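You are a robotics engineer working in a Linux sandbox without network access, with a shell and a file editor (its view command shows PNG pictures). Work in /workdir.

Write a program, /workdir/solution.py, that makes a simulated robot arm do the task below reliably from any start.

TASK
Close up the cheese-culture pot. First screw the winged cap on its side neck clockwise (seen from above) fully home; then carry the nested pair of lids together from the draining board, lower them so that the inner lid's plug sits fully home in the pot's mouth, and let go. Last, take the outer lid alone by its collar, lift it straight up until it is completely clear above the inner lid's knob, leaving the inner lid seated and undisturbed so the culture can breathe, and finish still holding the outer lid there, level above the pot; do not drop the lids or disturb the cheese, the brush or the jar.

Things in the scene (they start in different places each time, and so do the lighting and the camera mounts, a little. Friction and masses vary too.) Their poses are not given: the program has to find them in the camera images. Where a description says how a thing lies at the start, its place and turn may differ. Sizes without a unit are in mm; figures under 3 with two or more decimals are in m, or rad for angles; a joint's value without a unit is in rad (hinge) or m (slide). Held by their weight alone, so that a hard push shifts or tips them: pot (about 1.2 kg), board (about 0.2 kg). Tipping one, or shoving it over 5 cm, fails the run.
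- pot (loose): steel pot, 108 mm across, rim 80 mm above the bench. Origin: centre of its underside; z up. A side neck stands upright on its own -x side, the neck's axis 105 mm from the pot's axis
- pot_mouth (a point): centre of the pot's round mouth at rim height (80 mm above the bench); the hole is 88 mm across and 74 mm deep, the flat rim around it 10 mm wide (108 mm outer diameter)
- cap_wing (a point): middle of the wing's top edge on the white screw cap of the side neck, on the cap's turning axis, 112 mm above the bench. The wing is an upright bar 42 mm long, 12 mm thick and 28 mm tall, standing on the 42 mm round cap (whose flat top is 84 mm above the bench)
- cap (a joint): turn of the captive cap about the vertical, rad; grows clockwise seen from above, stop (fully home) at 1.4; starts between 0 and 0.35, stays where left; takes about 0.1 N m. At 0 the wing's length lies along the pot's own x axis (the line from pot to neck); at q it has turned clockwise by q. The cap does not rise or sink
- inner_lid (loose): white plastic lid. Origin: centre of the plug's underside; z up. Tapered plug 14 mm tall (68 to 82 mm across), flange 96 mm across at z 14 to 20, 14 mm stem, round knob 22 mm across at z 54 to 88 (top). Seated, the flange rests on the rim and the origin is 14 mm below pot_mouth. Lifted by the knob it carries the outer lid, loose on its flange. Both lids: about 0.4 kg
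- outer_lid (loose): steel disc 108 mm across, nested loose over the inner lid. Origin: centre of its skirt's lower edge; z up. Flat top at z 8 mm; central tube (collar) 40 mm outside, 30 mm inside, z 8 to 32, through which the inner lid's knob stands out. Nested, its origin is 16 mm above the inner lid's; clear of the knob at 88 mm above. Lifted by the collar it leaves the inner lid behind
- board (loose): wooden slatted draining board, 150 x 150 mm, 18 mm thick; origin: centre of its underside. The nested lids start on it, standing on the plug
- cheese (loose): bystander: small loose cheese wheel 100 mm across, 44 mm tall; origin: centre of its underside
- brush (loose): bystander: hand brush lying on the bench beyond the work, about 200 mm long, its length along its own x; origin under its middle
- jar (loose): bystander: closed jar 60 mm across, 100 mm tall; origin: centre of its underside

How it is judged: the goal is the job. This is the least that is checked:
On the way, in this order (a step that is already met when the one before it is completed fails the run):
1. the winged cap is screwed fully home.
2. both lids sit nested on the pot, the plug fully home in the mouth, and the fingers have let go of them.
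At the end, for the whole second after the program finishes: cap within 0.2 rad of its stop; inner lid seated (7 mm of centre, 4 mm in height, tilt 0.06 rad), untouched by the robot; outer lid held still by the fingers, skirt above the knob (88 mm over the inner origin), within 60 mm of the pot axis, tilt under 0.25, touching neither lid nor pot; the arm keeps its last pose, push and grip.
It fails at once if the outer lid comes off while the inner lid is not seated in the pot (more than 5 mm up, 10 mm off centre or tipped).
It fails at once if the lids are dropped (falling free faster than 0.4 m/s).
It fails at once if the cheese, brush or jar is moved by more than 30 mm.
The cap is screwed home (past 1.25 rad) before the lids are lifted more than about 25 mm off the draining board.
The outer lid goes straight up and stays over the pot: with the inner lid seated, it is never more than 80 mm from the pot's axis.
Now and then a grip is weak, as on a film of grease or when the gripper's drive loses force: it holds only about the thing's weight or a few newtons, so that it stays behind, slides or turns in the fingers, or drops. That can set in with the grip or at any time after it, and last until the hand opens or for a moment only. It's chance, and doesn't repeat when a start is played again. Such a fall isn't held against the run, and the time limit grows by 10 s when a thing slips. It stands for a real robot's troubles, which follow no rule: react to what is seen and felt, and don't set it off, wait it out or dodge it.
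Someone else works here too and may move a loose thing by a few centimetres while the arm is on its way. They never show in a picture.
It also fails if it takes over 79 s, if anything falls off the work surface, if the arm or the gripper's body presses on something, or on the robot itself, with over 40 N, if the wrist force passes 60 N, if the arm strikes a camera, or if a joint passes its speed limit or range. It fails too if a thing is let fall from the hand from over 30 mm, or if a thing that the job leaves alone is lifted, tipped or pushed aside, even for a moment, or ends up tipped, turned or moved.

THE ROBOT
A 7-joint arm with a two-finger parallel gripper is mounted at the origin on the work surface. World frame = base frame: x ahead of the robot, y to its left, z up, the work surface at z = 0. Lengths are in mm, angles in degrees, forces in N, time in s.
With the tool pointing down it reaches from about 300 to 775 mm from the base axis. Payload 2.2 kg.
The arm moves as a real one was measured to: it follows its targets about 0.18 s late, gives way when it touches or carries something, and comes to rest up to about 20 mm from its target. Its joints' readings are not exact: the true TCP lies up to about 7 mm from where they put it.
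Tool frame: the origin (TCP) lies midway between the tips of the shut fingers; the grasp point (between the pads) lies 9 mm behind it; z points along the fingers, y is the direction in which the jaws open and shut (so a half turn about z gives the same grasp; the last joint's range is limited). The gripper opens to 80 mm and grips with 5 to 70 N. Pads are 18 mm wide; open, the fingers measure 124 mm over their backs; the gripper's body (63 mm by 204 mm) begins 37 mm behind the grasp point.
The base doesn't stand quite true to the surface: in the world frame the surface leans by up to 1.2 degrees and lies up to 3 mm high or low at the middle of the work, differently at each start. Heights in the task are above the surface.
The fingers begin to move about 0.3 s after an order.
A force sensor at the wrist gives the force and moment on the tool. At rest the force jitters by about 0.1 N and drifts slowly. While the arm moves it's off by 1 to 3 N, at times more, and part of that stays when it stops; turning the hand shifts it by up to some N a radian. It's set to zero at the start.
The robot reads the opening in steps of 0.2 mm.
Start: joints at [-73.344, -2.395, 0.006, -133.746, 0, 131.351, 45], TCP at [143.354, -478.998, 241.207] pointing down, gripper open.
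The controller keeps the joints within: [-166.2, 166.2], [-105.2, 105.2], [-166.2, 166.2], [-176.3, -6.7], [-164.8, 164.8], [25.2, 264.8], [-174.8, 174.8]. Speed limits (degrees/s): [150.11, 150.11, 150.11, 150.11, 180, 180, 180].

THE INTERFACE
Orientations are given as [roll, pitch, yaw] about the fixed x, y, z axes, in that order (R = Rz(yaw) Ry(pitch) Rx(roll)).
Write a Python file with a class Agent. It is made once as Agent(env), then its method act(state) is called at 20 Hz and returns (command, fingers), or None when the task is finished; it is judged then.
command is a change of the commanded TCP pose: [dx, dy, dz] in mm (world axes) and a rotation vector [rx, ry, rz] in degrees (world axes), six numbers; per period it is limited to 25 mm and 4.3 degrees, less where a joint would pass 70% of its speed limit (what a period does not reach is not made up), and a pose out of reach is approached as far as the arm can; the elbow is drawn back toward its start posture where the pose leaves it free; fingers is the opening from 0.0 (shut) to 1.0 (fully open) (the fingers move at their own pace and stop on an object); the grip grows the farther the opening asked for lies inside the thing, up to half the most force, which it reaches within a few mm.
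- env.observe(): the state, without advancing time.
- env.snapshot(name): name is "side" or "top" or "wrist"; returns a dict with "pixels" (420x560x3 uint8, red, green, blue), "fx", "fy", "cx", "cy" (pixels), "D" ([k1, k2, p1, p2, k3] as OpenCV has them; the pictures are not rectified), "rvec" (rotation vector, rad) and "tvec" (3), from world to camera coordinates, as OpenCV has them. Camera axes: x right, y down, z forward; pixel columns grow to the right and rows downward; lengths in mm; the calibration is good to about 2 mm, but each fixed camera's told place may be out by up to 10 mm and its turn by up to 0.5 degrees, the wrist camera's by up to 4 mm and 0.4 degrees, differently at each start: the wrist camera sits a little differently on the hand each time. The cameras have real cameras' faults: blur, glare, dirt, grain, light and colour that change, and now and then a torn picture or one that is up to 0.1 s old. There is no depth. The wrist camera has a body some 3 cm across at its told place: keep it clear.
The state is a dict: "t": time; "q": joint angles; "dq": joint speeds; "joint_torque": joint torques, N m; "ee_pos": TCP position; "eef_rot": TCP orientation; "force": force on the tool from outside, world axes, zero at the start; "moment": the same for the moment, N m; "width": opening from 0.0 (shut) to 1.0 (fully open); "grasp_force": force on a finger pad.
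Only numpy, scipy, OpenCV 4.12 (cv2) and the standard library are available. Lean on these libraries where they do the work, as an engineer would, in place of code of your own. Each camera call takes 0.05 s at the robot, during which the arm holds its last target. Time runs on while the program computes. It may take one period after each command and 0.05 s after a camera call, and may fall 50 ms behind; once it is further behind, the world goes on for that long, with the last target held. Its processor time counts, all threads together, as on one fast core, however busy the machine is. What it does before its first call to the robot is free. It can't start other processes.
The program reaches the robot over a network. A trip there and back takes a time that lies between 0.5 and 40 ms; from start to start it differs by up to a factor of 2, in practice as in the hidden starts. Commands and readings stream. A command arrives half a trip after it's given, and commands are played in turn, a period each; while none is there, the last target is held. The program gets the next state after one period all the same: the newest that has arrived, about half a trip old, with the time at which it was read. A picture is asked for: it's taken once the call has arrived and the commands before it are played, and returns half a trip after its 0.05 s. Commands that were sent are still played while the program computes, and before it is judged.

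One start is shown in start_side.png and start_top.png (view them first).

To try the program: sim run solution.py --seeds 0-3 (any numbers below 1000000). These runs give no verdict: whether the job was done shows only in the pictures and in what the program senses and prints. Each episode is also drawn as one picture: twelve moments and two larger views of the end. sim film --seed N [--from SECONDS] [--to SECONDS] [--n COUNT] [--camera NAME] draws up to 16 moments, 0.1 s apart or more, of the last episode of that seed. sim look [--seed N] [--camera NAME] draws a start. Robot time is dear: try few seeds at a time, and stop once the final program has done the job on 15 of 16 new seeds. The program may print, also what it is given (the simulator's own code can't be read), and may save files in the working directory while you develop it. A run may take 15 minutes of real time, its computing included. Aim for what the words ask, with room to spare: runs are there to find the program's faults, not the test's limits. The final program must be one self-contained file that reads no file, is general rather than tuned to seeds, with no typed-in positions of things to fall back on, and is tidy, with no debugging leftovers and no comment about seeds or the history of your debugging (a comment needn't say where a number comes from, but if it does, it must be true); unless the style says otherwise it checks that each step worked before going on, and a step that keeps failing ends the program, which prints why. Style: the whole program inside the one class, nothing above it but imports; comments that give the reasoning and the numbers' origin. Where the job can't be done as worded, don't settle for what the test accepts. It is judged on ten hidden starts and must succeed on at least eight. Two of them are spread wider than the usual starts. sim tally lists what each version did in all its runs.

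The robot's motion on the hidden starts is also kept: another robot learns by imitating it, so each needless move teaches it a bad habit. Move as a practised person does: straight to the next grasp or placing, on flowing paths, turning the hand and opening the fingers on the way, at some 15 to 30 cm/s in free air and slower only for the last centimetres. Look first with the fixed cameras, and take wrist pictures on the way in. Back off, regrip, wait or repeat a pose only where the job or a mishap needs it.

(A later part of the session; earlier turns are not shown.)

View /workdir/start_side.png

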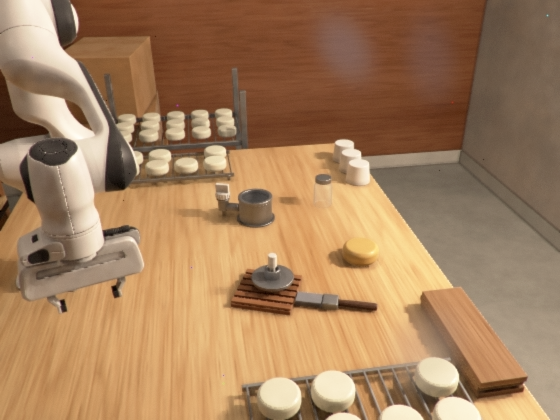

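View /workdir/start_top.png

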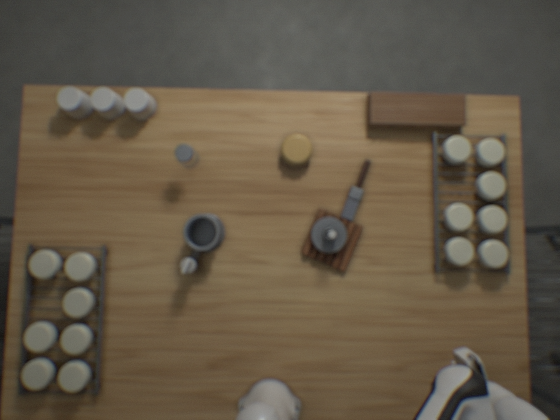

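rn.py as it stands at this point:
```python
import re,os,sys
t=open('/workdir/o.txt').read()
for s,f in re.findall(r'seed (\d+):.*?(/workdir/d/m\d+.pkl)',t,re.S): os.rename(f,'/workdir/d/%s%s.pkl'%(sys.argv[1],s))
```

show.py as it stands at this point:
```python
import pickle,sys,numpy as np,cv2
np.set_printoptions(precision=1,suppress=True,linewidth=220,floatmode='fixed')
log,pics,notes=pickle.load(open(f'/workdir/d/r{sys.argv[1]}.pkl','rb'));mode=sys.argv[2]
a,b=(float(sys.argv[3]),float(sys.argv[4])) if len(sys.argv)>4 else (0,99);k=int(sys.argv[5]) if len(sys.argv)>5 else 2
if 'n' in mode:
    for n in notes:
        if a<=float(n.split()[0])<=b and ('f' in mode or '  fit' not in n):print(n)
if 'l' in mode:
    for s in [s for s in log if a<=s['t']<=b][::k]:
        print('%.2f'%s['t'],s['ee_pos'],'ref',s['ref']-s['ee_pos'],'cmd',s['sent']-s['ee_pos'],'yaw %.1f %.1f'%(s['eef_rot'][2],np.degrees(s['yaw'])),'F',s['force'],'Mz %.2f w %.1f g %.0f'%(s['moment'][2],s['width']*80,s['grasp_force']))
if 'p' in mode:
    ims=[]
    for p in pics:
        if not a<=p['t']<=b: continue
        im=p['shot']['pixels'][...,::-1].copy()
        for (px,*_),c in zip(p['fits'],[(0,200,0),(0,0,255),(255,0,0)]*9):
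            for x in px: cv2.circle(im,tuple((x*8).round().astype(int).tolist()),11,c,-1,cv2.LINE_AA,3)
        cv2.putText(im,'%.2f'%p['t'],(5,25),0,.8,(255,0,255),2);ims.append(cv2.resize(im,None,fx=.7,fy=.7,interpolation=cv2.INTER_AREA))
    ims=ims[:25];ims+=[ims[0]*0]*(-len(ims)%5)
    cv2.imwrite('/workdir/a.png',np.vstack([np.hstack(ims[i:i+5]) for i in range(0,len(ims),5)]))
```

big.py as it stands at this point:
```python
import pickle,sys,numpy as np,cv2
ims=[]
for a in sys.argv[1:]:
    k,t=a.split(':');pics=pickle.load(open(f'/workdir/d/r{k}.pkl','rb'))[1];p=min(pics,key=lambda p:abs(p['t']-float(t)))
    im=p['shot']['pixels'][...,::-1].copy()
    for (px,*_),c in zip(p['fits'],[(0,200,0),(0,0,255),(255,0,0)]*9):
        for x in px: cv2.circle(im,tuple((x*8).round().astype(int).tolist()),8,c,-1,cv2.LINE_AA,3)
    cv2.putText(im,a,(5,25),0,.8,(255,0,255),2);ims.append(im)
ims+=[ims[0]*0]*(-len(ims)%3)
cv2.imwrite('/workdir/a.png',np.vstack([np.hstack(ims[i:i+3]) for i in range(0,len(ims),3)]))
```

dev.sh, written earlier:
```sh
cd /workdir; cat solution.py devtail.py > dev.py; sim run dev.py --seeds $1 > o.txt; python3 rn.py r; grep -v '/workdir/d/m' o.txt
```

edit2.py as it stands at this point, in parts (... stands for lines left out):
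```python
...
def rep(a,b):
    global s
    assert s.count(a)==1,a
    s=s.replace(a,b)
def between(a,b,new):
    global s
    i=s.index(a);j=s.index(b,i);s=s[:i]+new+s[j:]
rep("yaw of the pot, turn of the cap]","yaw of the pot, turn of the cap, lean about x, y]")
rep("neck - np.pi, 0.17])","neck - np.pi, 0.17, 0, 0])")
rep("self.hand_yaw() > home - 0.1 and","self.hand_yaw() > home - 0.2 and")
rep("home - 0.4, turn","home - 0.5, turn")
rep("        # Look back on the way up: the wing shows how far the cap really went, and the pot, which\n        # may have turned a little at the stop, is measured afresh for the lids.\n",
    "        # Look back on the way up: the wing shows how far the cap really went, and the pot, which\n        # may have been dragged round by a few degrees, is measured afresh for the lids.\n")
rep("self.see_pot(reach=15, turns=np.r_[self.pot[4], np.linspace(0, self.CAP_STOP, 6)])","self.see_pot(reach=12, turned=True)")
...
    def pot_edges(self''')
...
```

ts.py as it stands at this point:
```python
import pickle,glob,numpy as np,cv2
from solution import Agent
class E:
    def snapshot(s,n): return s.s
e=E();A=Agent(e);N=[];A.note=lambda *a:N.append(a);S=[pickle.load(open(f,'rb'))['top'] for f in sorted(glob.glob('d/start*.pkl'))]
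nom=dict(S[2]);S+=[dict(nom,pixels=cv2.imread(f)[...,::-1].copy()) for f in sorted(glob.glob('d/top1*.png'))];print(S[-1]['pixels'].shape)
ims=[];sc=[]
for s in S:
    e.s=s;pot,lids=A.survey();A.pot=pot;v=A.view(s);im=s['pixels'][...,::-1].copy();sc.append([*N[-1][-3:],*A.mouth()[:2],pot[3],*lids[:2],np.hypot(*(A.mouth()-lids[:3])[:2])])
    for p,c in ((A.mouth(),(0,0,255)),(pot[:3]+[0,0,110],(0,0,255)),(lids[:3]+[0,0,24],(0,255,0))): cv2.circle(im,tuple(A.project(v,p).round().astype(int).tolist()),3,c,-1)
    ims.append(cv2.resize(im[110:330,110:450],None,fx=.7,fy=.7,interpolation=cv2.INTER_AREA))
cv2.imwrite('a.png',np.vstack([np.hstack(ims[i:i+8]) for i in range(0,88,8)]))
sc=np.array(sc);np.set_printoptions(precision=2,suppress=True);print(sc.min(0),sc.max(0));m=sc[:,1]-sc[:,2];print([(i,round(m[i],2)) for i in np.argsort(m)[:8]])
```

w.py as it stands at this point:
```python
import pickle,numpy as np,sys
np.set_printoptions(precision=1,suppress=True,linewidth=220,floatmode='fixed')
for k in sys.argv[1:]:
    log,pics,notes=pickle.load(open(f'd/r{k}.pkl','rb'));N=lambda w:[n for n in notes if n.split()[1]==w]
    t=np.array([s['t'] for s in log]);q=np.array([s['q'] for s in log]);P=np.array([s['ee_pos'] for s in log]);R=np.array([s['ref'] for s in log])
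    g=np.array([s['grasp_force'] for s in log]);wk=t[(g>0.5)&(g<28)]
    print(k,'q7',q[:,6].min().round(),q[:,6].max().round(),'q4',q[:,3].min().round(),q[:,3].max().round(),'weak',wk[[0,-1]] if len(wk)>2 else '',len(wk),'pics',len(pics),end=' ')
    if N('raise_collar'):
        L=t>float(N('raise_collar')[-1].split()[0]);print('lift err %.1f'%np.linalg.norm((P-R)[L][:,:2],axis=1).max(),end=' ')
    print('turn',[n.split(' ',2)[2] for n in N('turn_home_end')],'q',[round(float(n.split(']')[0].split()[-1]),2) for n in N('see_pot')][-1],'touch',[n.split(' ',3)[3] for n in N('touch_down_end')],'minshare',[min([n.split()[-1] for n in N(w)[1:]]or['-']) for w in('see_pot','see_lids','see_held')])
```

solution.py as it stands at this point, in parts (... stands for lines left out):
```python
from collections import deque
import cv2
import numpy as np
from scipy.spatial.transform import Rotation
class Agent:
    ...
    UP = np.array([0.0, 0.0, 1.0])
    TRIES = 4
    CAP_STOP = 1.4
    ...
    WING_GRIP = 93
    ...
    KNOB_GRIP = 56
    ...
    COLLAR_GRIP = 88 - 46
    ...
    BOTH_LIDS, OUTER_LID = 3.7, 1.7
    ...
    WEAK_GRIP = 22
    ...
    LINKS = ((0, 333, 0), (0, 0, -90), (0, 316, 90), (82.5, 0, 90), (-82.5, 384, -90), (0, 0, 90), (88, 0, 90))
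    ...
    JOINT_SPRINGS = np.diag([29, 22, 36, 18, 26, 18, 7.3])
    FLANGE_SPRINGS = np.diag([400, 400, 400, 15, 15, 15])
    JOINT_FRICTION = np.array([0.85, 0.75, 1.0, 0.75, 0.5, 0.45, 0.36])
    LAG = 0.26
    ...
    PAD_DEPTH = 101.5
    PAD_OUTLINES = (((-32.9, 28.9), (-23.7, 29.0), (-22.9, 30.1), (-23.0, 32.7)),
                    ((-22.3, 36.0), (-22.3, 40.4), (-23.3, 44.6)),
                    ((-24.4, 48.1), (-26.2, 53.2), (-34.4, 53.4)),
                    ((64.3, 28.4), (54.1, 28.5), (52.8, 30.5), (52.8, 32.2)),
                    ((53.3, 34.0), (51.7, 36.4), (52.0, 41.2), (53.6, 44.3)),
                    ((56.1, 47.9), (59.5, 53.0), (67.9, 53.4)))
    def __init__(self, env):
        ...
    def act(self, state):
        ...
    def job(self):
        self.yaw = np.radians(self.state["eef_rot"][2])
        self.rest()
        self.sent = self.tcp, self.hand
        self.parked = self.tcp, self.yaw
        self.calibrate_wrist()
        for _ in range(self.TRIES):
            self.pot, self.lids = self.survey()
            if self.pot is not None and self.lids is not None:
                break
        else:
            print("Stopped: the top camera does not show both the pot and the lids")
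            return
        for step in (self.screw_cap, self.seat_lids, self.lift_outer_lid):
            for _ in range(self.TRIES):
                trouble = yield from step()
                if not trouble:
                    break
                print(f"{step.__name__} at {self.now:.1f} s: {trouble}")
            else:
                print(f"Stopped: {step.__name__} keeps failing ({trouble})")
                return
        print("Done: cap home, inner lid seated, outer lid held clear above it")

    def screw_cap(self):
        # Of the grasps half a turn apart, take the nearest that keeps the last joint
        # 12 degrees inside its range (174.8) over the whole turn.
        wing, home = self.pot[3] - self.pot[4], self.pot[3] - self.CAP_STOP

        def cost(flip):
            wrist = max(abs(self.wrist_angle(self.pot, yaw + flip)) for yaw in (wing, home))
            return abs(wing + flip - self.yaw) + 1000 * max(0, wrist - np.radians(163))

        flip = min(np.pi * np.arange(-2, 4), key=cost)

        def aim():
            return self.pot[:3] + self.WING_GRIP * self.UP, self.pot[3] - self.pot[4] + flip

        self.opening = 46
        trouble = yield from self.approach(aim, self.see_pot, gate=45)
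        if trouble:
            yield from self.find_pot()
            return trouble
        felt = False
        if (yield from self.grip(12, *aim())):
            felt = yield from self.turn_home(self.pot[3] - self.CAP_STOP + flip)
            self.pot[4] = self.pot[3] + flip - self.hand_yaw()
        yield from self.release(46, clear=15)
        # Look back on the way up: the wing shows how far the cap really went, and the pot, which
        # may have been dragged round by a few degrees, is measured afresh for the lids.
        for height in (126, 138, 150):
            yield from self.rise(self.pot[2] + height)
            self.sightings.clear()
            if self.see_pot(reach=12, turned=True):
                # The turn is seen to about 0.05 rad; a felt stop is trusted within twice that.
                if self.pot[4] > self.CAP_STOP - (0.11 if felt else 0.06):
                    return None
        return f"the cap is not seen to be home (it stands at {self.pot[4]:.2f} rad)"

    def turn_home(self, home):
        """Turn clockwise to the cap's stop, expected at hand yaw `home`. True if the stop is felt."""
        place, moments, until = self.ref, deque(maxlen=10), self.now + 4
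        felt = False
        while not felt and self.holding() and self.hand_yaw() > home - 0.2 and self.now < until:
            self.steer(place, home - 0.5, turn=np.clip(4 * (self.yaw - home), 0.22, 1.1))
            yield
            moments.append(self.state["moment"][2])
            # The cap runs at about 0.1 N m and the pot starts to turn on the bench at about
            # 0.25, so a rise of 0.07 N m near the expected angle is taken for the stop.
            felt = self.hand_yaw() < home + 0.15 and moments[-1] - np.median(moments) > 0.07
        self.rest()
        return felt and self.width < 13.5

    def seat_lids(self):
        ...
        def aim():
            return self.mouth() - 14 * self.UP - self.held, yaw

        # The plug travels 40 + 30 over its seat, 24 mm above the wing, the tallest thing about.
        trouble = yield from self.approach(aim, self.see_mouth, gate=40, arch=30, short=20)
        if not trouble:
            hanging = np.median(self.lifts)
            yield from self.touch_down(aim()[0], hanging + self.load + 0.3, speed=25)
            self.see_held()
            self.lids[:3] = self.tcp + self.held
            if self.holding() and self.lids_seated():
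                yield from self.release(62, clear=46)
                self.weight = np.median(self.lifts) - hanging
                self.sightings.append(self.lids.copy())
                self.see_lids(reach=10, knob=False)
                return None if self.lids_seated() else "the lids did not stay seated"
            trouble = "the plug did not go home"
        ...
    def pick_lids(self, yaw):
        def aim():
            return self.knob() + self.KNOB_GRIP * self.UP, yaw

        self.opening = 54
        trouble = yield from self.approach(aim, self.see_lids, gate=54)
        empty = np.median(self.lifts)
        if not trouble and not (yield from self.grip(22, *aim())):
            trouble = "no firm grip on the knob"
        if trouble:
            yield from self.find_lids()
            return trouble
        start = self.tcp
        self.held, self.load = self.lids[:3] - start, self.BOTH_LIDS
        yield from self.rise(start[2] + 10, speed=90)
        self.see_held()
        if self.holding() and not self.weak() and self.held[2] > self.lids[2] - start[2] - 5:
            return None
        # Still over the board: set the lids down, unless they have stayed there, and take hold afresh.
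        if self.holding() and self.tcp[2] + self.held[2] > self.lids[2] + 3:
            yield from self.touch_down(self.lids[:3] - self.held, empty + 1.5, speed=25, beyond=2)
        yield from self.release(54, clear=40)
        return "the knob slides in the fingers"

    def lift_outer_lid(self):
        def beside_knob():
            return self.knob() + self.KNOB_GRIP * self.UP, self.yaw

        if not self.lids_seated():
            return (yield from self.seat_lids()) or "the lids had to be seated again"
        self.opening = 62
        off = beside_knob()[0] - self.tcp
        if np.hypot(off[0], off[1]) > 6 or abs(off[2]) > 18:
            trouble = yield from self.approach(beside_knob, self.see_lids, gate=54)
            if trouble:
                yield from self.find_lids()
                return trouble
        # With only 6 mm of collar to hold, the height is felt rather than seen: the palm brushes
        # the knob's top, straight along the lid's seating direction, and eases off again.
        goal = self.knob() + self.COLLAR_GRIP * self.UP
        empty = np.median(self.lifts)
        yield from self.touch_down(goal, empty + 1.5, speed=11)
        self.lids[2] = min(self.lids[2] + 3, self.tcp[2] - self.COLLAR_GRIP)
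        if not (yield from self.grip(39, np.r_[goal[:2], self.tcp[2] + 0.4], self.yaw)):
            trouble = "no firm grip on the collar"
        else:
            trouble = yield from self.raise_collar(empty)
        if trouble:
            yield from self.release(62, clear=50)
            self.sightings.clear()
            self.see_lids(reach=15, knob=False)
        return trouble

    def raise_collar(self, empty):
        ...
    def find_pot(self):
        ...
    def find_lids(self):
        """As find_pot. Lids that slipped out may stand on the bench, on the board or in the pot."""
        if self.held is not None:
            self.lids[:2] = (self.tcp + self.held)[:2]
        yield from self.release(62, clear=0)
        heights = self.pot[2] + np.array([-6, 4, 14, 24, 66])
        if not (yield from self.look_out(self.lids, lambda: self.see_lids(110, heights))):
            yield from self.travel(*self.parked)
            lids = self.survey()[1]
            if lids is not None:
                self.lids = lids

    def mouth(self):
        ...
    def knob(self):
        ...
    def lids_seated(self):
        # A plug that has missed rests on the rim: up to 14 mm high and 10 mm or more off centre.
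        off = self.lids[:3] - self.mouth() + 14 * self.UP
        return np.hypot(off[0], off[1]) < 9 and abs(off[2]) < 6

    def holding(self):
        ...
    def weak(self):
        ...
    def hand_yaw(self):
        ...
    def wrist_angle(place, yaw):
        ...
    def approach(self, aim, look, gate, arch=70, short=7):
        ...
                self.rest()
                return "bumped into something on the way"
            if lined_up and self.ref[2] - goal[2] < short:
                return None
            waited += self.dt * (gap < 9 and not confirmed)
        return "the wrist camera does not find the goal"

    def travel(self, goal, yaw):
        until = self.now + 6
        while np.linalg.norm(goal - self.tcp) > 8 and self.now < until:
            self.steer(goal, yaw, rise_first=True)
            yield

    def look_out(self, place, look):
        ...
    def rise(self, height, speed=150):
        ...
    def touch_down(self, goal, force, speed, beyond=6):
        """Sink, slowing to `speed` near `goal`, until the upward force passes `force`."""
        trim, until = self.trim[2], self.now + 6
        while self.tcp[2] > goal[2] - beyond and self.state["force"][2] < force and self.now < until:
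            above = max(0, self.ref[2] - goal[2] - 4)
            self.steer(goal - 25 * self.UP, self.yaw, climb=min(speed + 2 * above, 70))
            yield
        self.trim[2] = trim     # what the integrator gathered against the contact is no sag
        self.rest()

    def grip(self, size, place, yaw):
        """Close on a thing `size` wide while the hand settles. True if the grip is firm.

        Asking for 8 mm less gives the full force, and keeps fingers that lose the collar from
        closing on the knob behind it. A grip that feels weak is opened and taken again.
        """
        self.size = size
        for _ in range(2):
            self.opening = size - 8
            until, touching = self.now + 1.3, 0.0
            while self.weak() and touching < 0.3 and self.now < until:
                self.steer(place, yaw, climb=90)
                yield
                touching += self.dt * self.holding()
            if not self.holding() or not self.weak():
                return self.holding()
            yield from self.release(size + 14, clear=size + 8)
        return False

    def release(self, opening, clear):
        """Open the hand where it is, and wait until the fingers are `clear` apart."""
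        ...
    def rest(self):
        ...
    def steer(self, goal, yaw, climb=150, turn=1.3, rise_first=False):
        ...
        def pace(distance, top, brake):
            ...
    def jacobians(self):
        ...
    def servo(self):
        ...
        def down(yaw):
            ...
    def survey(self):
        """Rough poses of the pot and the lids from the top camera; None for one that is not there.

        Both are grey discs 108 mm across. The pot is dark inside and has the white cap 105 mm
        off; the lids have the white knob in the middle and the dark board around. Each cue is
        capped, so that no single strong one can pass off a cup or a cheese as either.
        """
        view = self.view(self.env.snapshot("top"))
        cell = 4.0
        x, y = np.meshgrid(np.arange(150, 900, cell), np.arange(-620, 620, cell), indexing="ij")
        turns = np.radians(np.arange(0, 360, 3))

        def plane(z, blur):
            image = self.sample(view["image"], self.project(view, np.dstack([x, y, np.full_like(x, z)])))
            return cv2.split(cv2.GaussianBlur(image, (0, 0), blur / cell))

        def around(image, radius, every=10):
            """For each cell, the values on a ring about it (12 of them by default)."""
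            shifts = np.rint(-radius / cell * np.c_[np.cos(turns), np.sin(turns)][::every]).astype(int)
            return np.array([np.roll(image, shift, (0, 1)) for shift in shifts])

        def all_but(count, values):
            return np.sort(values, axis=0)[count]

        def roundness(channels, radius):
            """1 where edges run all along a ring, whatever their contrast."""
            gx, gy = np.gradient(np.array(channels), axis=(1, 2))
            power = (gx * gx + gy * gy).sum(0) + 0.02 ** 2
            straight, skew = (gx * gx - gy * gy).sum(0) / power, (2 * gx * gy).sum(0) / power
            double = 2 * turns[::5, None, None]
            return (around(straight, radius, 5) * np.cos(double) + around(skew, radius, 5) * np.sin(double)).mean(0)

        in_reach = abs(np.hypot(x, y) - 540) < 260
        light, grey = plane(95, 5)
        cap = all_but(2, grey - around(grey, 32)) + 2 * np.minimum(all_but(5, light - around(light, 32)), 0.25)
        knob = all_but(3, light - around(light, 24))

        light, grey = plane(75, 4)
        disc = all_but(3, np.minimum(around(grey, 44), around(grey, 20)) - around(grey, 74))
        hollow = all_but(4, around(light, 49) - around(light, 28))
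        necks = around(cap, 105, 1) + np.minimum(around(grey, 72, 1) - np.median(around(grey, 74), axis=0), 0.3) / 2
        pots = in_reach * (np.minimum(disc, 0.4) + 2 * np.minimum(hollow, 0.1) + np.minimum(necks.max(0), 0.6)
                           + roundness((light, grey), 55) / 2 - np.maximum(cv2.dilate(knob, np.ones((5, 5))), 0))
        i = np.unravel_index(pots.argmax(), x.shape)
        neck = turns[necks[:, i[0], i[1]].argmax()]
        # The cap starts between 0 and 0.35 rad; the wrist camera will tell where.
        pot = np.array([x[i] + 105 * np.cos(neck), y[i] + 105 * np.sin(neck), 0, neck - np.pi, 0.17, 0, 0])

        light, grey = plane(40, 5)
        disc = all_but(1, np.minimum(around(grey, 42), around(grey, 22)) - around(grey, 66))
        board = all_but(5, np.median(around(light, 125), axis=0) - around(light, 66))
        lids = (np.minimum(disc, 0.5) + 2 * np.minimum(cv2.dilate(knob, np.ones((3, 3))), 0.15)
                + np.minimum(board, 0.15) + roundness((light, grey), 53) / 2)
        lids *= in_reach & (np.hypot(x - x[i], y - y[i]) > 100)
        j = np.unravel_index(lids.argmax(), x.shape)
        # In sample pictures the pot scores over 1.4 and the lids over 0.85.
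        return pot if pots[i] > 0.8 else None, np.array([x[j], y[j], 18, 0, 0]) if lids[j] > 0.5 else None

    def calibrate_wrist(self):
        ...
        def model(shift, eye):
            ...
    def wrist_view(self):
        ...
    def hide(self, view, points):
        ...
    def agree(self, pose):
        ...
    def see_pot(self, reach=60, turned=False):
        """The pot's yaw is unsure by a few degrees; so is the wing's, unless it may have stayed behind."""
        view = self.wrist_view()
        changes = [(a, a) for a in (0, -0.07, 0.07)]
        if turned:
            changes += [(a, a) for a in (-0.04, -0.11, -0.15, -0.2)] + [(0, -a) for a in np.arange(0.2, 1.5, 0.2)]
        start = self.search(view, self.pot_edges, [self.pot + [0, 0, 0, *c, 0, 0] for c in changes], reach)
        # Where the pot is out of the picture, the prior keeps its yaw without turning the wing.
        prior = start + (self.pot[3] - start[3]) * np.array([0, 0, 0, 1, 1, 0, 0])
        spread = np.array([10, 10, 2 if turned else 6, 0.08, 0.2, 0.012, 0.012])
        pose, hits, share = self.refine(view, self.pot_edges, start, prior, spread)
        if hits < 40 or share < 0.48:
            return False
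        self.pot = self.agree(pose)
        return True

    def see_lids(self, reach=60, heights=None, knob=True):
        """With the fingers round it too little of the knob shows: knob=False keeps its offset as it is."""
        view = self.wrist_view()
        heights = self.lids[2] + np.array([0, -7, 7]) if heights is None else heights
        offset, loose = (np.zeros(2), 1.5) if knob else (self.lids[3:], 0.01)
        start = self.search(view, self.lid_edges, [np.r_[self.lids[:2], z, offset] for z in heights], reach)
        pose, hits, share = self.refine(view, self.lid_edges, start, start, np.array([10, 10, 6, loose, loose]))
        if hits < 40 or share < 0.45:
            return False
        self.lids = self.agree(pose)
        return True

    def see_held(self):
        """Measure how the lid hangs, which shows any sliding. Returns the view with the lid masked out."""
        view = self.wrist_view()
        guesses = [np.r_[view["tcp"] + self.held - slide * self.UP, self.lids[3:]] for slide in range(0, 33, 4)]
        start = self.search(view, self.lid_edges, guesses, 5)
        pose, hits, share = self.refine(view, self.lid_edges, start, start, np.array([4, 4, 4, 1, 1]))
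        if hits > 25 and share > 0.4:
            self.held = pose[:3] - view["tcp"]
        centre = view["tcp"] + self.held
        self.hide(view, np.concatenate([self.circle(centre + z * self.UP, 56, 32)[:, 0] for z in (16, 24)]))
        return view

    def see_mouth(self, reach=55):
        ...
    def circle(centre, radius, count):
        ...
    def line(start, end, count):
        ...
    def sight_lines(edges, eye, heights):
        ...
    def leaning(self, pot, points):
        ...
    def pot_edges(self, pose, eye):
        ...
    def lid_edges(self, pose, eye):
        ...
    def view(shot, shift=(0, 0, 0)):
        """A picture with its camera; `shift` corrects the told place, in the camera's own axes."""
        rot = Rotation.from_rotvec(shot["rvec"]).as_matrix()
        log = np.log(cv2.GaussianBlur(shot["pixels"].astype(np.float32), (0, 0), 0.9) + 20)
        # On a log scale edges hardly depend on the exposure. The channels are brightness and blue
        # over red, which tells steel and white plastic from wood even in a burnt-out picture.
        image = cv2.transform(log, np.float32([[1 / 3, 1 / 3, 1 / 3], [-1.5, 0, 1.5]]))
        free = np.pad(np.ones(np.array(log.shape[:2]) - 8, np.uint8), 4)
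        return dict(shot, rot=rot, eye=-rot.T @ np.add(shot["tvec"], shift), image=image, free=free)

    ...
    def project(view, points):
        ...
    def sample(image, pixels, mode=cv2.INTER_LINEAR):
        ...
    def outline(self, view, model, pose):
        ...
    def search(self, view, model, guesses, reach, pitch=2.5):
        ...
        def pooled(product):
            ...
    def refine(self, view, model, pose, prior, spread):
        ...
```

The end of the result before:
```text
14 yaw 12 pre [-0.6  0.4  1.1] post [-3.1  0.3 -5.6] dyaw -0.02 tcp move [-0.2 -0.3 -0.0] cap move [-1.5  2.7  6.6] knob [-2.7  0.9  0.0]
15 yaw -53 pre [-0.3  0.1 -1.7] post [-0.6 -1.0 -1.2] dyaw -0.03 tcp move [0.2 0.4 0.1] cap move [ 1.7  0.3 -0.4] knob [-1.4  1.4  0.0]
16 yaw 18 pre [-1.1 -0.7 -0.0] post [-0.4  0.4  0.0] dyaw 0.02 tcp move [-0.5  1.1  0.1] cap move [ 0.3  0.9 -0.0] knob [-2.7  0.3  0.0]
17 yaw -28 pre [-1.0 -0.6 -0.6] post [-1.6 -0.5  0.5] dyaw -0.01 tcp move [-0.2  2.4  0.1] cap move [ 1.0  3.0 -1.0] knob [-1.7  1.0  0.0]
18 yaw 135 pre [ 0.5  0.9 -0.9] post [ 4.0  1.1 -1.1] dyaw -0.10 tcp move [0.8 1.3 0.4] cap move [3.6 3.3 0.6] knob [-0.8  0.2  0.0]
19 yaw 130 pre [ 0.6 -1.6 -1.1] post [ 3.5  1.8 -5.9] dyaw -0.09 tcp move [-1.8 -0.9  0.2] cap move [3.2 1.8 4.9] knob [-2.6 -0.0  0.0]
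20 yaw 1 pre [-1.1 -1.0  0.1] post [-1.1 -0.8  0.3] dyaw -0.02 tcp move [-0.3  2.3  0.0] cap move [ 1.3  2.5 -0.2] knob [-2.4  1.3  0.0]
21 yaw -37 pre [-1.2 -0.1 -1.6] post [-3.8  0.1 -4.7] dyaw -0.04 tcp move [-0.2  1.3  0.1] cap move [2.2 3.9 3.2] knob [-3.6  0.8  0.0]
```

```bash
cd /workdir; cat > edit3.py <<'E'
exec(open('edit2.py').read().split('rep("yaw of the pot')[0])
rep("spread = np.array([10, 10, 2 if turned else 6, 0.08, 0.2, 0.012, 0.012])","spread = np.array([10, 10, 6, 0.08, 0.2] + 2 * [0.003 if turned else 0.012])")
rep('''            return False
        self.pot = self.agree(pose)''','''            return False
        if turned:
            pose[2] = self.pot[2]       # the hand is rising fast, so a late picture misjudges the height
        self.pot = self.agree(pose)''')
rep("if hits < 40 or share < 0.45:","if hits < 40 or share < (0.47 if knob else 0.55):")
between("            yield from self.touch_down(aim()[0]","            trouble = \"the plug did not","""            landed = yield from self.touch_down(aim()[0], hanging + self.load + 0.3, speed=25, beyond=9)
            self.see_held()
            self.lids[:3] = self.tcp + self.held
            if landed and self.holding() and self.lids_seated():
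                self.pot[2] += self.lids[2] + 14 - self.mouth()[2]
                yield from self.release(62, clear=46)
                self.weight = np.median(self.lifts) - hanging
                self.sightings.append(self.lids.copy())
                self.see_lids(reach=10, knob=False)
                return None if self.lids_seated() else "the lids did not stay seated"
""")
rep("np.hypot(off[0], off[1]) < 9 and abs(off[2]) < 6","np.hypot(off[0], off[1]) < 9 and -12 < off[2] < 7")
rep('''until the upward force passes `force`."""
        trim, until = self.trim[2], self.now + 6
        while self.tcp[2] > goal[2] - beyond and self.state["force"][2] < force and self.now < until:
''','''until the upward force passes `force`. True if it does."""
        trim, until = self.trim[2], self.now + 6
        while self.tcp[2] > goal[2] - beyond and self.state["force"][2] < force and self.now < until:
            if self.held is not None and not self.holding():
                break
''')
rep("is no sag\n        self.rest()\n","is no sag\n        self.rest()\n        return self.state[\"force\"][2] >= force\n")
rep('''            yield from self.release(62, clear=50)
            self.sightings.clear()
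''','''            # Start the next try from beside the knob, clear of both lids.
            yield from self.release(62, clear=50)
            if self.tcp[2] < beside_knob()[0][2]:
                yield from self.travel(*beside_knob(), within=3)
            self.sightings.clear()
''')
rep("def travel(self, goal, yaw):","def travel(self, goal, yaw, within=8):");rep("self.tcp) > 8 and","self.tcp) > within and")
rep('''        self.see_held()
        if self.weak() or weak >= 0.25 or''','''        self.see_held()
        if weak > 0 or''')
open('solution.py','w').write(s)
E
python3 edit3.py; cat > inj.py <<'E'

_B2=Agent
class Agent(_B2):
    """fault injection: MODE 1 wrong pot belief in carry; 2 lids put on the bench mid-carry; 3 wrong beliefs beyond the search reach"""
    done=False
    def survey(s):
        p,l=super().survey()
        if MODE==3 and not s.done: s.done=True;p[1]+=85;l[0]-=95
        return p,l
    def pick_lids(s,yaw):
        r=yield from super().pick_lids(yaw)
        if r or s.done: return r
        s.done=True
        if MODE==1:
            s.pot[:2]+=35*s.hand.apply([.8,.6,0])[:2]
        if MODE==2:
            g=np.r_[(s.lids[:2]+s.mouth()[:2])/2-[90,0],150]
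            yield from s.travel(g,yaw)
            yield from s.touch_down(np.r_[g[:2],s.pot[2]+56],np.median(s.lifts)+4,25,15)
            h=s.held;yield from s.release(54,40)
            yield from s.travel(g+[30,40,40],yaw);s.held=h;s.opening=14
            while s.width>15: yield
E
for m in 1 2 3; do (cat solution.py devtail.py inj.py; echo MODE=$m) > dev.py; sim run dev.py --seeds $((21+m)) > o.txt; python3 rn.py r; grep -v -e /d/m -e drawn o.txt; python3 show.py $((21+m)) n | cut -c1-110; done
```

```text
seed 22: ran (21.06 s, 0.13 s of it while the program computed)
  peaks (forces smoothed over 0.04 s; joint_speed as a share of its limit): {'wrist_N': 4.9, 'joint_speed': 0.33}
  printed:
    Done: cap home, inner lid seated, outer lid held clear above it
1 run
0.00 calibrate_wrist [0.28 0.07 1.2 ] 114 0.95
0.00 approach
2.85 see_pot [502.06  92.82  -1.53   0.21   0.18  -0.01   0.  ] 44 0.69
3.12 see_pot [502.33  91.99   1.3    0.21   0.18  -0.01  -0.01] 62 0.67
3.38 see_pot [501.8   92.13   1.4    0.22   0.2   -0.01  -0.01] 89 0.72
3.65 see_pot [501.26  92.64   1.64   0.21   0.19  -0.01  -0.01] 92 0.79
4.07 approach_end None
4.07 grip
4.82 grip_end True [ 0.16 -0.31 -0.94] 11.73
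4.82 turn_home
6.67 turn_home_end True -0.71
7.67 see_pot [501.94  94.43   4.78   0.18   1.4   -0.01  -0.01] 112 0.62
7.67 approach
8.93 see_lids [ 657.19 -158.38   20.8     0.47    1.43] 54 0.74
9.20 see_lids [ 656.8  -158.78   23.18   -0.05    0.51] 109 0.87
9.47 see_lids [ 656.36 -158.61   22.47    0.04    0.78] 117 0.84
9.78 see_lids [ 655.73 -157.62   21.66    0.07    0.68] 109 0.78
10.24 approach_end None
10.24 grip
10.94 grip_end True [1.13 0.51 1.25] 21.19
11.39 see_held [ -1.     0.94 -57.3   -0.09   1.05] 42 0.61
11.39 approach
12.70 see_held [ -1.42   1.56 -58.51  -0.14   1.04] 57 0.83
12.70 see_mouth [492.73  60.67   1.4    0.18   1.4   -0.01  -0.01] 0 0.00
12.70 see_mouth [502.5   96.8    1.43   0.09   1.4   -0.01  -0.01] 19 0.95
12.97 see_held [ -1.3    1.48 -57.99  -0.64   1.85] 52 0.75
12.97 see_mouth [493.23  60.54   1.37   0.18   1.4   -0.01  -0.01] 1 0.03
12.97 see_mouth [516.41  84.51   1.4    0.18   1.4   -0.01  -0.01] 9 0.23
13.28 see_held [ -2.3    2.39 -58.67  -0.2    1.52] 51 0.75
13.28 see_mouth [491.68  59.79   1.42   0.18   1.4   -0.01  -0.01] 2 0.03
13.28 see_mouth [504.72  87.59   1.15   0.24   1.4   -0.01  -0.01] 29 0.85
13.54 see_held [ -2.38   2.4  -59.    -0.36   1.56] 51 0.75
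13.54 see_mouth [492.    62.72   1.41   0.19   1.4   -0.01  -0.01] 10 0.14
13.54 see_mouth [503.44  91.92   0.91   0.2    1.38  -0.01  -0.01] 40 0.66
13.85 see_held [ -2.51   2.35 -58.68  -0.02   1.36] 44 0.65
13.85 see_mouth [503.82  93.84   1.16   0.19   1.39  -0.01  -0.01] 54 0.84
14.12 see_held [ -2.19   2.47 -58.56  -0.22   1.53] 50 0.74
14.12 see_mouth [503.67  94.27   0.9    0.18   1.38  -0.01  -0.01] 64 0.81
14.38 approach_end None
14.38 touch_down
15.23 touch_down_end True [ 0.55 -0.35  0.18]
15.23 see_held [ -2.21   2.83 -59.01  -0.31   1.3 ] 49 0.72
15.95 see_lids [607.4  113.27  66.63   0.04   0.68] 65 0.66
15.95 touch_down
17.27 touch_down_end True [ 0.72 -0.06  0.52]
17.27 grip
17.87 grip_end True [ 0.77 -0.08 -0.41] 38.47
17.87 raise_collar
17.87 see_held [  0.26  -1.3  -41.78  -0.42   0.5 ] 54 0.77
19.68 see_held [  0.11  -1.29 -41.62  -0.22   0.45] 55 0.80
19.68 raise_collar_end None
seed 23: ran (30.28 s, 0.31 s of it while the program computed)
  peaks (forces smoothed over 0.04 s; joint_speed as a share of its limit): {'wrist_N': 5.69, 'joint_speed': 0.33}; upsets: ['pot was moved 27 mm at 2.1 s']
  printed:
    seat_lids at 17.9 s: the lids slipped out of the fingers
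    Done: cap home, inner lid seated, outer lid held clear above it
1 run
0.00 calibrate_wrist [ 0.07  0.63 -3.08] 91 0.92
0.00 approach
2.41 see_pot [ 581.08 -108.32    4.8    -0.67    0.1     0.      0.  ] 61 0.60
2.67 see_pot [ 581.53 -110.16    9.12   -0.54    0.25   -0.01   -0.01] 82 0.70
2.94 see_pot [ 581.38 -109.12    8.28   -0.54    0.27   -0.01   -0.02] 84 0.66
3.21 see_pot [ 581.29 -108.49    8.02   -0.55    0.27   -0.01   -0.01] 78 0.67
3.67 approach_end None
3.67 grip
4.42 grip_end True [0.79 0.45 0.83] 11.73
4.42 turn_home
6.28 turn_home_end True -1.54
7.28 see_pot [ 584.02 -106.5     7.67   -0.57    1.42   -0.01   -0.01] 125 0.74
7.28 approach
8.29 see_lids [515.53 138.86  18.41  -0.8    0.67] 99 0.73
8.56 see_lids [517.68 132.59  21.03  -0.71   0.35] 103 0.76
8.82 see_lids [517.48 132.95  21.47  -0.68   0.41] 100 0.71
9.09 see_lids [517.73 133.05  19.54  -1.02   0.52] 99 0.71
9.65 approach_end None
9.65 grip
10.35 grip_end True [-0.01 -0.81  0.73] 21.19
10.85 see_held [  1.06   1.8  -54.99  -0.83   0.42] 37 0.55
12.22 touch_down
14.12 touch_down_end True [-0.32  0.37 -3.03]
16.87 approach
16.87 approach_end the load is gone
16.87 find_lids
17.87 see_lids [508.06 -15.29   4.35  -1.     0.38] 87 0.76
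17.87 find_lids_end None
17.87 approach
17.87 see_lids [508.3  -15.83   5.74  -0.92   0.66] 89 0.79
18.23 see_lids [507.99 -15.41   3.84  -0.91   0.2 ] 89 0.78
18.53 see_lids [507.95 -15.75   3.39  -1.23   0.04] 92 0.77
18.80 see_lids [507.8  -15.98   6.41  -1.01   0.72] 111 0.78
19.07 see_lids [507.61 -15.15   6.27  -1.     0.9 ] 105 0.74
19.33 see_lids [507.49 -14.71   3.34  -0.81   0.54] 88 0.63
19.60 see_lids [507.24 -14.33   3.79  -0.97   0.59] 90 0.64
19.87 see_lids [507.23 -13.82   6.1   -1.29   0.29] 90 0.67
20.23 approach_end None
20.23 grip
20.93 grip_end True [0.34 0.38 0.01] 21.19
21.38 see_held [  1.05   0.03 -53.24  -0.92   0.87] 39 0.58
21.38 approach
22.80 see_held [  1.08  -0.34 -53.65  -0.89   1.42] 40 0.58
22.80 see_mouth [ 584.91 -108.07    8.21   -0.57    1.42   -0.01   -0.01] 60 0.79
23.07 see_held [  0.84  -0.18 -53.85  -1.06   0.94] 42 0.62
23.07 see_mouth [ 584.22 -107.72    8.2    -0.57    1.42   -0.02   -0.01] 72 0.85
23.33 see_held [  0.99  -0.32 -54.02  -1.13   1.26] 46 0.68
23.33 see_mouth [ 584.29 -106.89    8.21   -0.58    1.41   -0.02   -0.01] 61 0.69
23.60 see_held [  0.75  -0.05 -54.    -1.01   0.92] 41 0.60
23.60 see_mouth [ 583.79 -106.53    8.17   -0.58    1.41   -0.02   -0.01] 42 0.81
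23.72 approach_end None
23.72 touch_down
24.62 touch_down_end True [ 2.06  0.15 -0.49]
24.62 see_held [  0.93   0.15 -53.06  -0.86   0.81] 38 0.57
25.33 see_lids [ 674.51 -164.56   75.25   -0.97    0.54] 43 0.47
25.33 touch_down
26.49 touch_down_end True [ 0.55  0.7  -1.47]
26.49 grip
27.09 grip_end True [ 0.76  0.58 -0.42] 38.67
27.09 raise_collar
27.09 see_held [  0.04  -0.92 -40.52  -0.96   0.54] 38 0.58
28.91 see_held [ -0.09  -1.44 -41.16  -0.44   0.52] 43 0.64
28.91 raise_collar_end None
seed 24: ran (32.82 s, 0.38 s of it while the program computed)
  peaks (forces smoothed over 0.04 s; joint_speed as a share of its limit): {'wrist_N': 5.99, 'joint_speed': 0.35}; upsets: ['pot was moved 35 mm at 3.3 s']
  printed:
    screw_cap at 7.8 s: the wrist camera does not find the goal
    seat_lids at 19.4 s: the wrist camera does not find the goal
    Done: cap home, inner lid seated, outer lid held clear above it
1 run
0.00 calibrate_wrist [-3.03 -4.09  0.09] 104 0.87
0.00 approach
3.84 see_pot [356.24 356.92   2.24   0.09   0.07   0.    -0.  ] 29 0.20
4.15 see_pot [325.69 349.85  -2.66   0.05   0.04  -0.     0.  ] 38 0.18
4.46 see_pot [315.44 364.42   1.62  -0.     0.07   0.    -0.  ] 27 0.14
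4.77 see_pot [317.19 367.26   4.29  -0.06   0.18   0.    -0.  ] 25 0.15
5.08 see_pot [365.24 299.87  -1.48  -0.07   0.06  -0.    -0.  ] 24 0.21
5.34 see_pot [366.39 300.22  -3.41  -0.08  -0.02  -0.    -0.  ] 24 0.21
5.61 see_pot [366.42 300.47  -2.82  -0.09  -0.02  -0.    -0.  ] 25 0.22
5.83 approach_end the wrist camera does not find the goal
5.83 find_pot
7.78 see_pot [356.45 249.52   3.35  -0.02   0.17   0.    -0.02] 163 0.98
7.78 find_pot_end None
7.78 approach
8.77 see_pot [354.23 244.5   -1.85  -0.02   0.11   0.    -0.01] 88 0.44
9.03 see_pot [354.01 247.5    5.69   0.01   0.17   0.01  -0.03] 137 0.66
9.30 see_pot [354.3  247.79   4.43   0.01   0.14   0.02  -0.03] 100 0.61
9.57 see_pot [354.12 247.98   3.86   0.01   0.14   0.02  -0.03] 89 0.67
9.98 approach_end None
9.98 grip
10.68 grip_end True [-0.55 -0.07  1.37] 11.73
10.68 turn_home
12.73 turn_home_end True -2.45
13.73 see_pot [355.28 250.77   4.81  -0.05   1.35   0.02  -0.03] 87 0.67
13.73 approach
15.94 see_lids [ 547.67 -229.15    7.02   -0.17   -0.86] 37 0.27
16.25 see_lids [ 577.27 -260.46   19.21   -0.93   -0.62] 40 0.37
16.56 see_lids [ 577.25 -261.12   18.01   -1.62   -1.01] 34 0.30
16.87 see_lids [ 576.78 -263.81   10.48   -0.44   -0.5 ] 36 0.31
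17.18 see_lids [ 588.16 -258.12   22.46    0.01    0.02] 32 0.33
17.48 see_lids [ 566.86 -214.83    9.16   -1.08    0.57] 36 0.28
17.75 see_lids [ 563.91 -213.82   13.68    0.07    0.56] 41 0.33
17.92 approach_end the wrist camera does not find the goal
17.92 find_lids
19.37 see_lids [ 635.64 -276.52   19.82   -1.28    0.25] 110 0.78
19.37 find_lids_end None
19.37 approach
19.91 see_lids [ 635.67 -276.16   20.42   -1.26    0.21] 110 0.78
20.18 see_lids [ 635.61 -275.64   20.62   -0.96    0.44] 114 0.81
20.44 see_lids [ 638.39 -275.23   14.8    -0.38    0.47] 89 0.63
20.71 see_lids [ 635.46 -274.22   20.12   -0.78    0.11] 89 0.64
20.98 see_lids [ 635.42 -273.91   20.36   -0.83   -0.02] 94 0.67
21.44 approach_end None
21.44 grip
22.14 grip_end True [ 0.86 -0.13  1.83] 21.19
22.64 see_held [  0.77   0.93 -57.6   -1.02  -0.05] 44 0.64
22.64 approach
25.20 see_held [  1.     0.17 -58.54  -0.95  -0.18] 49 0.71
25.20 see_mouth [356.17 250.14   4.34  -0.04   1.35   0.02  -0.03] 31 0.74
25.51 see_held [  1.24   0.27 -58.53  -1.09  -0.09] 45 0.65
25.51 see_mouth [356.89 249.37   4.21  -0.05   1.37   0.02  -0.03] 66 0.70
25.82 see_held [  1.37   0.74 -57.91  -1.34  -0.1 ] 36 0.51
25.82 see_mouth [356.95 249.79   4.07  -0.05   1.38   0.02  -0.03] 80 0.69
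26.07 approach_end None
26.07 touch_down
27.07 touch_down_end True [ 1.99 -1.34 -0.28]
27.07 see_held [ -2.91  -0.82 -87.15  -0.19   0.96] 26 0.25
27.78 see_lids [463.53 243.36  72.74  -0.78   0.11] 43 0.39
27.78 touch_down
29.04 touch_down_end True [ 0.03  0.05 -0.92]
29.04 grip
29.64 grip_end True [ 0.61  0.23 -0.28] 38.67
29.64 raise_collar
29.64 see_held [ -0.1   -0.93 -44.5   -0.85  -0.08] 26 0.34
31.46 see_held [  0.83  -1.11 -43.3   -1.3    0.03] 32 0.42
31.46 raise_collar_end None
```

```bash
cd /workdir; python3 big.py 24:25.8 24:27.07 24:27.78 24:29.64 24:31.46 19:18.5
```

View /workdir/a.png

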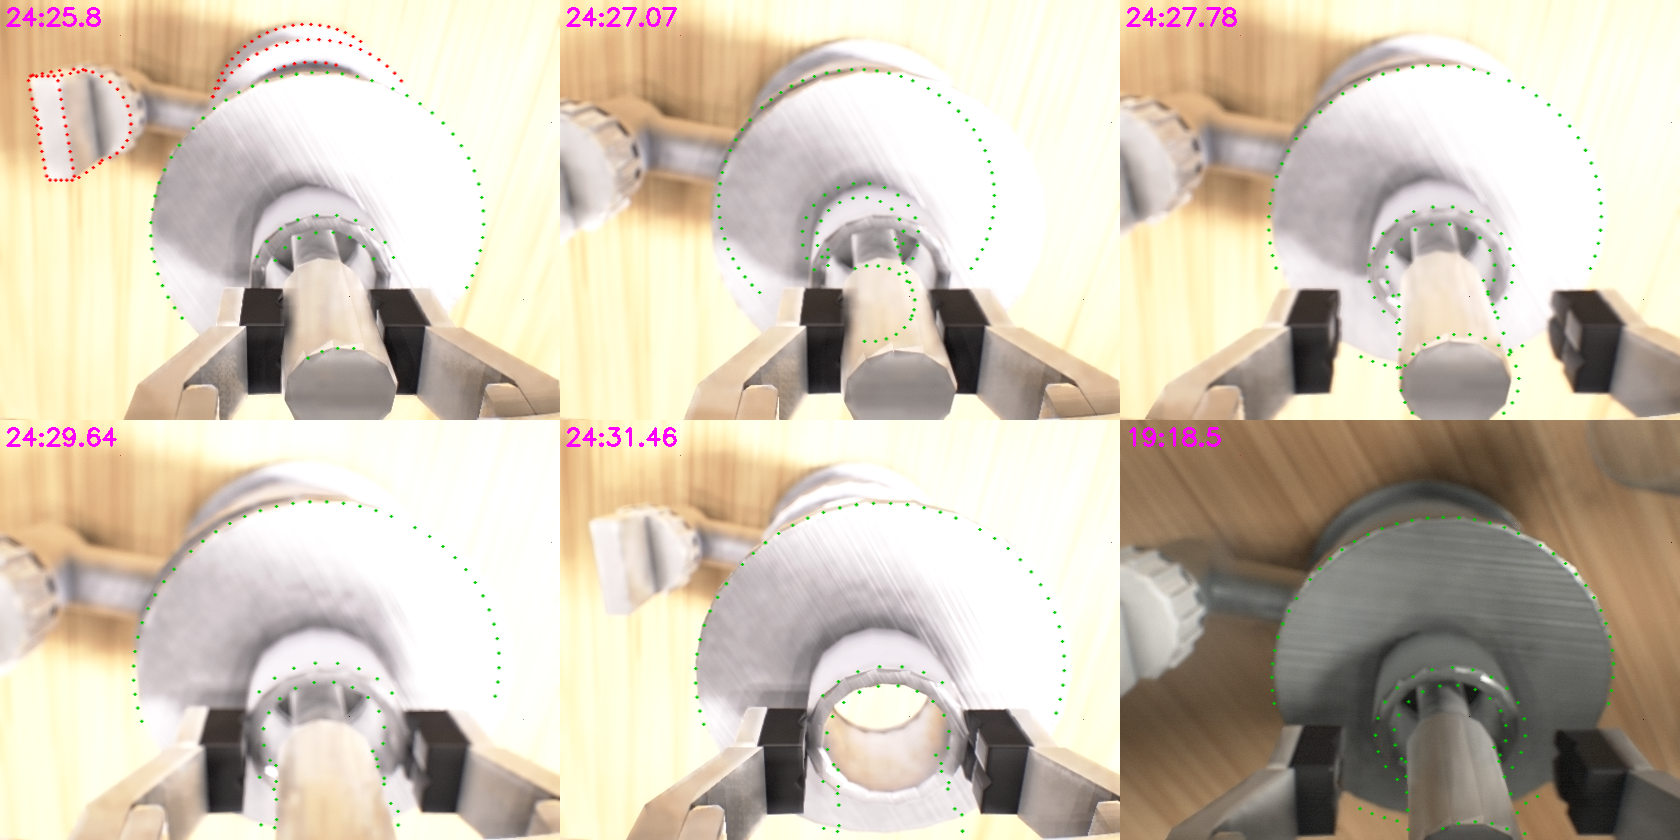

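```bash
cd /workdir; cat > hl.py <<'E'
import pickle,numpy as np,cv2
from solution import *
np.set_printoptions(precision=2,suppress=True,linewidth=200)
A=Agent(None);rng=np.random.default_rng(0)
P=[]
for k in range(14,25):
    for p in pickle.load(open(f'd/r{k}.pkl','rb'))[1][2:]:
        if p['fits'] and p['name']=='wrist' and p['fits'][0][3][2]>.33:P.append((k,p))
br=np.array([(p['shot']['pixels'][...,1]>250).mean() for k,p in P]);print((br>.15).sum(),len(P))
for w in(0,.1,.2,.3):
    rng=np.random.default_rng(0);R=[]
    for k,p in P:
        v=A.view(p['shot'],p['shift']);v['free']=np.unpackbits(p['free']).reshape(420,560)
        if len(p['fits'])>1 or p['t']>10:
            pass
        b=cv2.GaussianBlur(p['shot']['pixels'].astype(np.float32),(0,0),.9)
        v['image']=cv2.transform(np.log(b+20)-w*np.log(275-b),np.float32([[1/3,1/3,1/3],[-1.5,0,1.5]]))
        f=p['fits'][-1] if len(p['fits'])<3 else p['fits'][1];m=getattr(A,f[1]);g=f[3][0]
        if len(p['fits'])==1 and p['t']>10.5 and f[1]=='lid_edges':
            v['free'][:]=0;v['free'][4:285,4:-4]=1
        r=A.refine(v,m,g,g,f[2][2]);d=np.zeros(len(g));d[:2]=rng.choice([-1,1],2)*rng.uniform(70,90,2)
        s=A.search(v,m,[g+d],45);n=A.refine(v,m,s,s,f[2][2]);R.append([r[2],n[2]*(n[1]>=40)])
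    R=np.array(R);print(w,'bright',np.percentile(R[br>.15,0],[5,25,50]),'other',np.percentile(R[br<=.15,0],[5,25,50]),'false',np.sort(R[:,1])[-6:])
E
python3 hl.py
```

```text
23 229
0 bright [0.34 0.46 0.65] other [0.52 0.64 0.71] false [0.27 0.3  0.33 0.35 0.42 0.52]
0.1 bright [0.35 0.57 0.67] other [0.52 0.65 0.72] false [0.32 0.33 0.34 0.4  0.41 0.46]
0.2 bright [0.38 0.54 0.71] other [0.53 0.66 0.72] false [0.34 0.35 0.37 0.39 0.44 0.52]
0.3 bright [0.35 0.54 0.71] other [0.55 0.65 0.72] false [0.35 0.36 0.37 0.37 0.43 0.44]
```

```bash
cd /workdir; cat > edit4.py <<'E'
exec(open('edit2.py').read().split('rep("yaw of the pot')[0])
between('        log = np.log(cv2.Gauss','        image = cv2.transform','''        pixels = cv2.GaussianBlur(shot["pixels"].astype(np.float32), (0, 0), 0.9)
        # On a log scale edges hardly depend on the exposure; the second term stretches what little
        # contrast is left near white. The channels are brightness and blue over red, which tells
        # steel and white plastic from wood.
        log = np.log(pixels + 20) - 0.15 * np.log(275 - pixels)
''')
between('        guesses = [np.r_[view["tcp"] + self.held','        centre = view','''        last, spread = np.r_[view["tcp"] + self.held, self.lids[3:]], np.array([4, 4, 4, 1, 1])
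        pose, _, share = self.refine(view, self.lid_edges, last, last, spread)
        if share < 0.55:
            start = self.search(view, self.lid_edges, [last - [0, 0, slide, 0, 0] for slide in range(0, 33, 4)], 5)
            pose, _, share = max((pose, 0, share), self.refine(view, self.lid_edges, start, start, spread),
                                 key=lambda fit: fit[2])
        if share > 0.45:
            self.held = pose[:3] - view["tcp"]
''')
rep('''        pose, _, share = self.refine(view, self.lid_edges, last, last, spread)
        if share < 0.55:''','''        fits = [self.refine(view, self.lid_edges, last, last, spread)]
        if fits[0][2] < 0.55:''')
rep('''            pose, _, share = max((pose, 0, share), self.refine(view, self.lid_edges, start, start, spread),
                                 key=lambda fit: fit[2])
''','''            fits.append(self.refine(view, self.lid_edges, start, start, spread))
        pose, _, share = max(fits, key=lambda fit: fit[2])
''')
rep("yield from self.release(62, clear=0)","yield from self.release(62, clear=0 if self.weak() else min(self.width + 2, 60))")
rep("[-6, 4, 14, 24, 66]","[-6, 4, 14, 24, 66, 80]")
rep("on the board or in the pot.","on the board or on the pot.")
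between("        for height in (126","    def turn_home",'''        # The picture gives the turn to within about 0.08 rad, so a felt stop counts as well.
        least = self.CAP_STOP - (0.11 if felt else 0.06)
        for height in (126, 138, 150):
            yield from self.rise(self.pot[2] + height)
            self.sightings.clear()
            if self.see_pot(reach=12, turned=True) and self.pot[4] > least:
                return None
        if felt and self.pot[4] > least:
            return None
        return f"the cap is neither seen nor felt to be home (about {self.pot[4]:.2f} rad)"

''')
rep('''            # The cap runs at about 0.1 N m and the pot starts to turn on the bench at about
            # 0.25, so a rise of 0.07 N m near the expected angle is taken for the stop.
''','''            # The cap runs at about 0.1 N m. A rise of 0.07 near the expected angle stands well out
            # of the sensor's noise, and tells the stop before the pot is twisted far on the bench.
''')
rep("        self.lids[2] = min(","        # The touch sets the lids' height, unless it came far too early to be the palm on the knob.\n        self.lids[2] = min(")
open('solution.py','w').write(s)
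E
python3 edit4.py; cat > ts.py <<'E'
import pickle,glob,numpy as np,cv2,inspect
src=open('solution.py').read().replace("        # In sample pictures the pot","        SC.append((pots[i],(pots*(np.hypot(x-x[i],y-y[i])>70)).max(),lids[j],(lids*(np.hypot(x-x[j],y-y[j])>70)).max(),neck,y[i],y[j]))\n        #")
SC=[];exec(src)
class E:
    def snapshot(s,n): return s.s
e=E();A=Agent(e);S=[pickle.load(open(f,'rb'))['top'] for f in sorted(glob.glob('d/start*.pkl'))]
nom=dict(S[2]);S+=[dict(nom,pixels=cv2.imread(f)[...,::-1].copy()) for f in sorted(glob.glob('d/top1*.png'))]
for s in S: e.s=s;A.survey()
a=np.array(SC);print(a.min(0).round(2),a.max(0).round(2),(a[:,0]-a[:,1]).min(),(a[:,2]-a[:,3]).min())
E
python3 ts.py; sed -i "s/'q',\[round(float(n.split('\]')\[0\].split()\[-1\])/'q',[round(float(n.split(']')[0].split()[-3])/" w.py; bash dev.sh 30-37 | grep -v -e drawn -e printed; python3 w.py $(seq 30 37)
```

```text
[   1.5     0.86    0.93    0.45    2.41 -328.   -316.  ] [  1.67   1.21   1.44   0.76   3.98 276.   332.  ] 0.417055309341392 0.3931047488866889
seed 30: ran (19.72 s, 0.16 s of it while the program computed)
  peaks (forces smoothed over 0.04 s; joint_speed as a share of its limit): {'wrist_N': 4.92, 'joint_speed': 0.32}
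    Done: cap home, inner lid seated, outer lid held clear above it
seed 31: ran (21.34 s, 0.12 s of it while the program computed)
  peaks (forces smoothed over 0.04 s; joint_speed as a share of its limit): {'wrist_N': 4.94, 'joint_speed': 0.34}; upsets: ['pot was moved 18 mm at 3.1 s']
    Done: cap home, inner lid seated, outer lid held clear above it
seed 32: ran (25.17 s, 0.16 s of it while the program computed)
  peaks (forces smoothed over 0.04 s; joint_speed as a share of its limit): {'wrist_N': 4.58, 'joint_speed': 0.33}
    lift_outer_lid at 20.0 s: the collar slipped out of the fingers
    Done: cap home, inner lid seated, outer lid held clear above it
seed 33: ran (22.55 s, 0.11 s of it while the program computed)
  peaks (forces smoothed over 0.04 s; joint_speed as a share of its limit): {'wrist_N': 5.13, 'joint_speed': 0.32}; upsets: ['pot was moved 18 mm at 3.8 s']
    Done: cap home, inner lid seated, outer lid held clear above it
seed 34: ran (20.52 s, 0.16 s of it while the program computed)
  peaks (forces smoothed over 0.04 s; joint_speed as a share of its limit): {'wrist_N': 6.17, 'joint_speed': 0.34}
    Done: cap home, inner lid seated, outer lid held clear above it
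seed 35: ran (20.49 s, 0.13 s of it while the program computed)
  peaks (forces smoothed over 0.04 s; joint_speed as a share of its limit): {'wrist_N': 6.06, 'joint_speed': 0.33}; upsets: ['pot was moved 22 mm at 2.8 s']
    Done: cap home, inner lid seated, outer lid held clear above it
seed 36: ran (19.65 s, 0.11 s of it while the program computed)
  peaks (forces smoothed over 0.04 s; joint_speed as a share of its limit): {'wrist_N': 8.34, 'joint_speed': 0.33}
    Done: cap home, inner lid seated, outer lid held clear above it
seed 37: ran (19.36 s, 0.16 s of it while the program computed)
  peaks (forces smoothed over 0.04 s; joint_speed as a share of its limit): {'wrist_N': 5.53, 'joint_speed': 0.33}
    Done: cap home, inner lid seated, outer lid held clear above it
8 run
30 q7 10.0 132.0 q4 -142.0 -96.0 weak  1 pics 20 lift err 2.0 turn ['True 0.53'] q 1.4 touch ['[ 0.57  1.54 -0.26]', '[ 0.46  0.48 -0.1 ]'] minshare ['0.66', '0.56', '0.54']
31 q7 -0.0 130.0 q4 -164.0 -114.0 weak  1 pics 21 lift err 2.0 turn ['True -0.11'] q 1.39 touch ['[ 0.79 -0.31 -0.57]', '[0.47 1.   0.14]'] minshare ['0.66', '0.50', '0.51']
32 q7 -74.0 45.0 q4 -165.0 -112.0 weak [12.4 19.4] 4 pics 22 lift err 2.1 turn ['True -4.57'] q 1.39 touch ['[ 1.7  -0.37  0.57]', '[ 0.91 -0.07 -1.09]', '[ 0.42  0.15 -0.07]'] minshare ['0.74', '0.47', '0.50']
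33 q7 -77.0 45.0 q4 -161.0 -82.0 weak  0 pics 20 lift err 1.3 turn ['True -4.65'] q 1.39 touch ['[ 1.75 -0.87 -0.02]', '[ 0.46 -0.73 -0.75]'] minshare ['0.65', '0.54', '0.67']
34 q7 4.0 144.0 q4 -147.0 -125.0 weak  2 pics 20 lift err 2.0 turn ['True 0.84'] q 1.38 touch ['[ 1.58  0.86 -0.1 ]', '[ 0.59 -0.28 -0.92]'] minshare ['0.69', '0.51', '0.51']
35 q7 -8.0 110.0 q4 -163.0 -111.0 weak  0 pics 20 lift err 1.6 turn ['True -0.29'] q 1.41 touch ['[ 0.7  -0.88  0.02]', '[ 0.37 -0.2   0.73]'] minshare ['0.61', '0.66', '0.56']
36 q7 17.0 149.0 q4 -140.0 -108.0 weak  2 pics 20 lift err 1.8 turn ['True -0.93'] q 1.39 touch ['[1.84 1.27 4.46]', '[ 0.12 -0.45 -0.54]'] minshare ['0.55', '0.56', '0.62']
37 q7 1.0 118.0 q4 -158.0 -122.0 weak  0 pics 20 lift err 2.4 turn ['True -1.09'] q 1.39 touch ['[0.03 1.51 6.22]', '[0.78 0.   0.26]'] minshare ['0.48', '0.55', '0.51']
```

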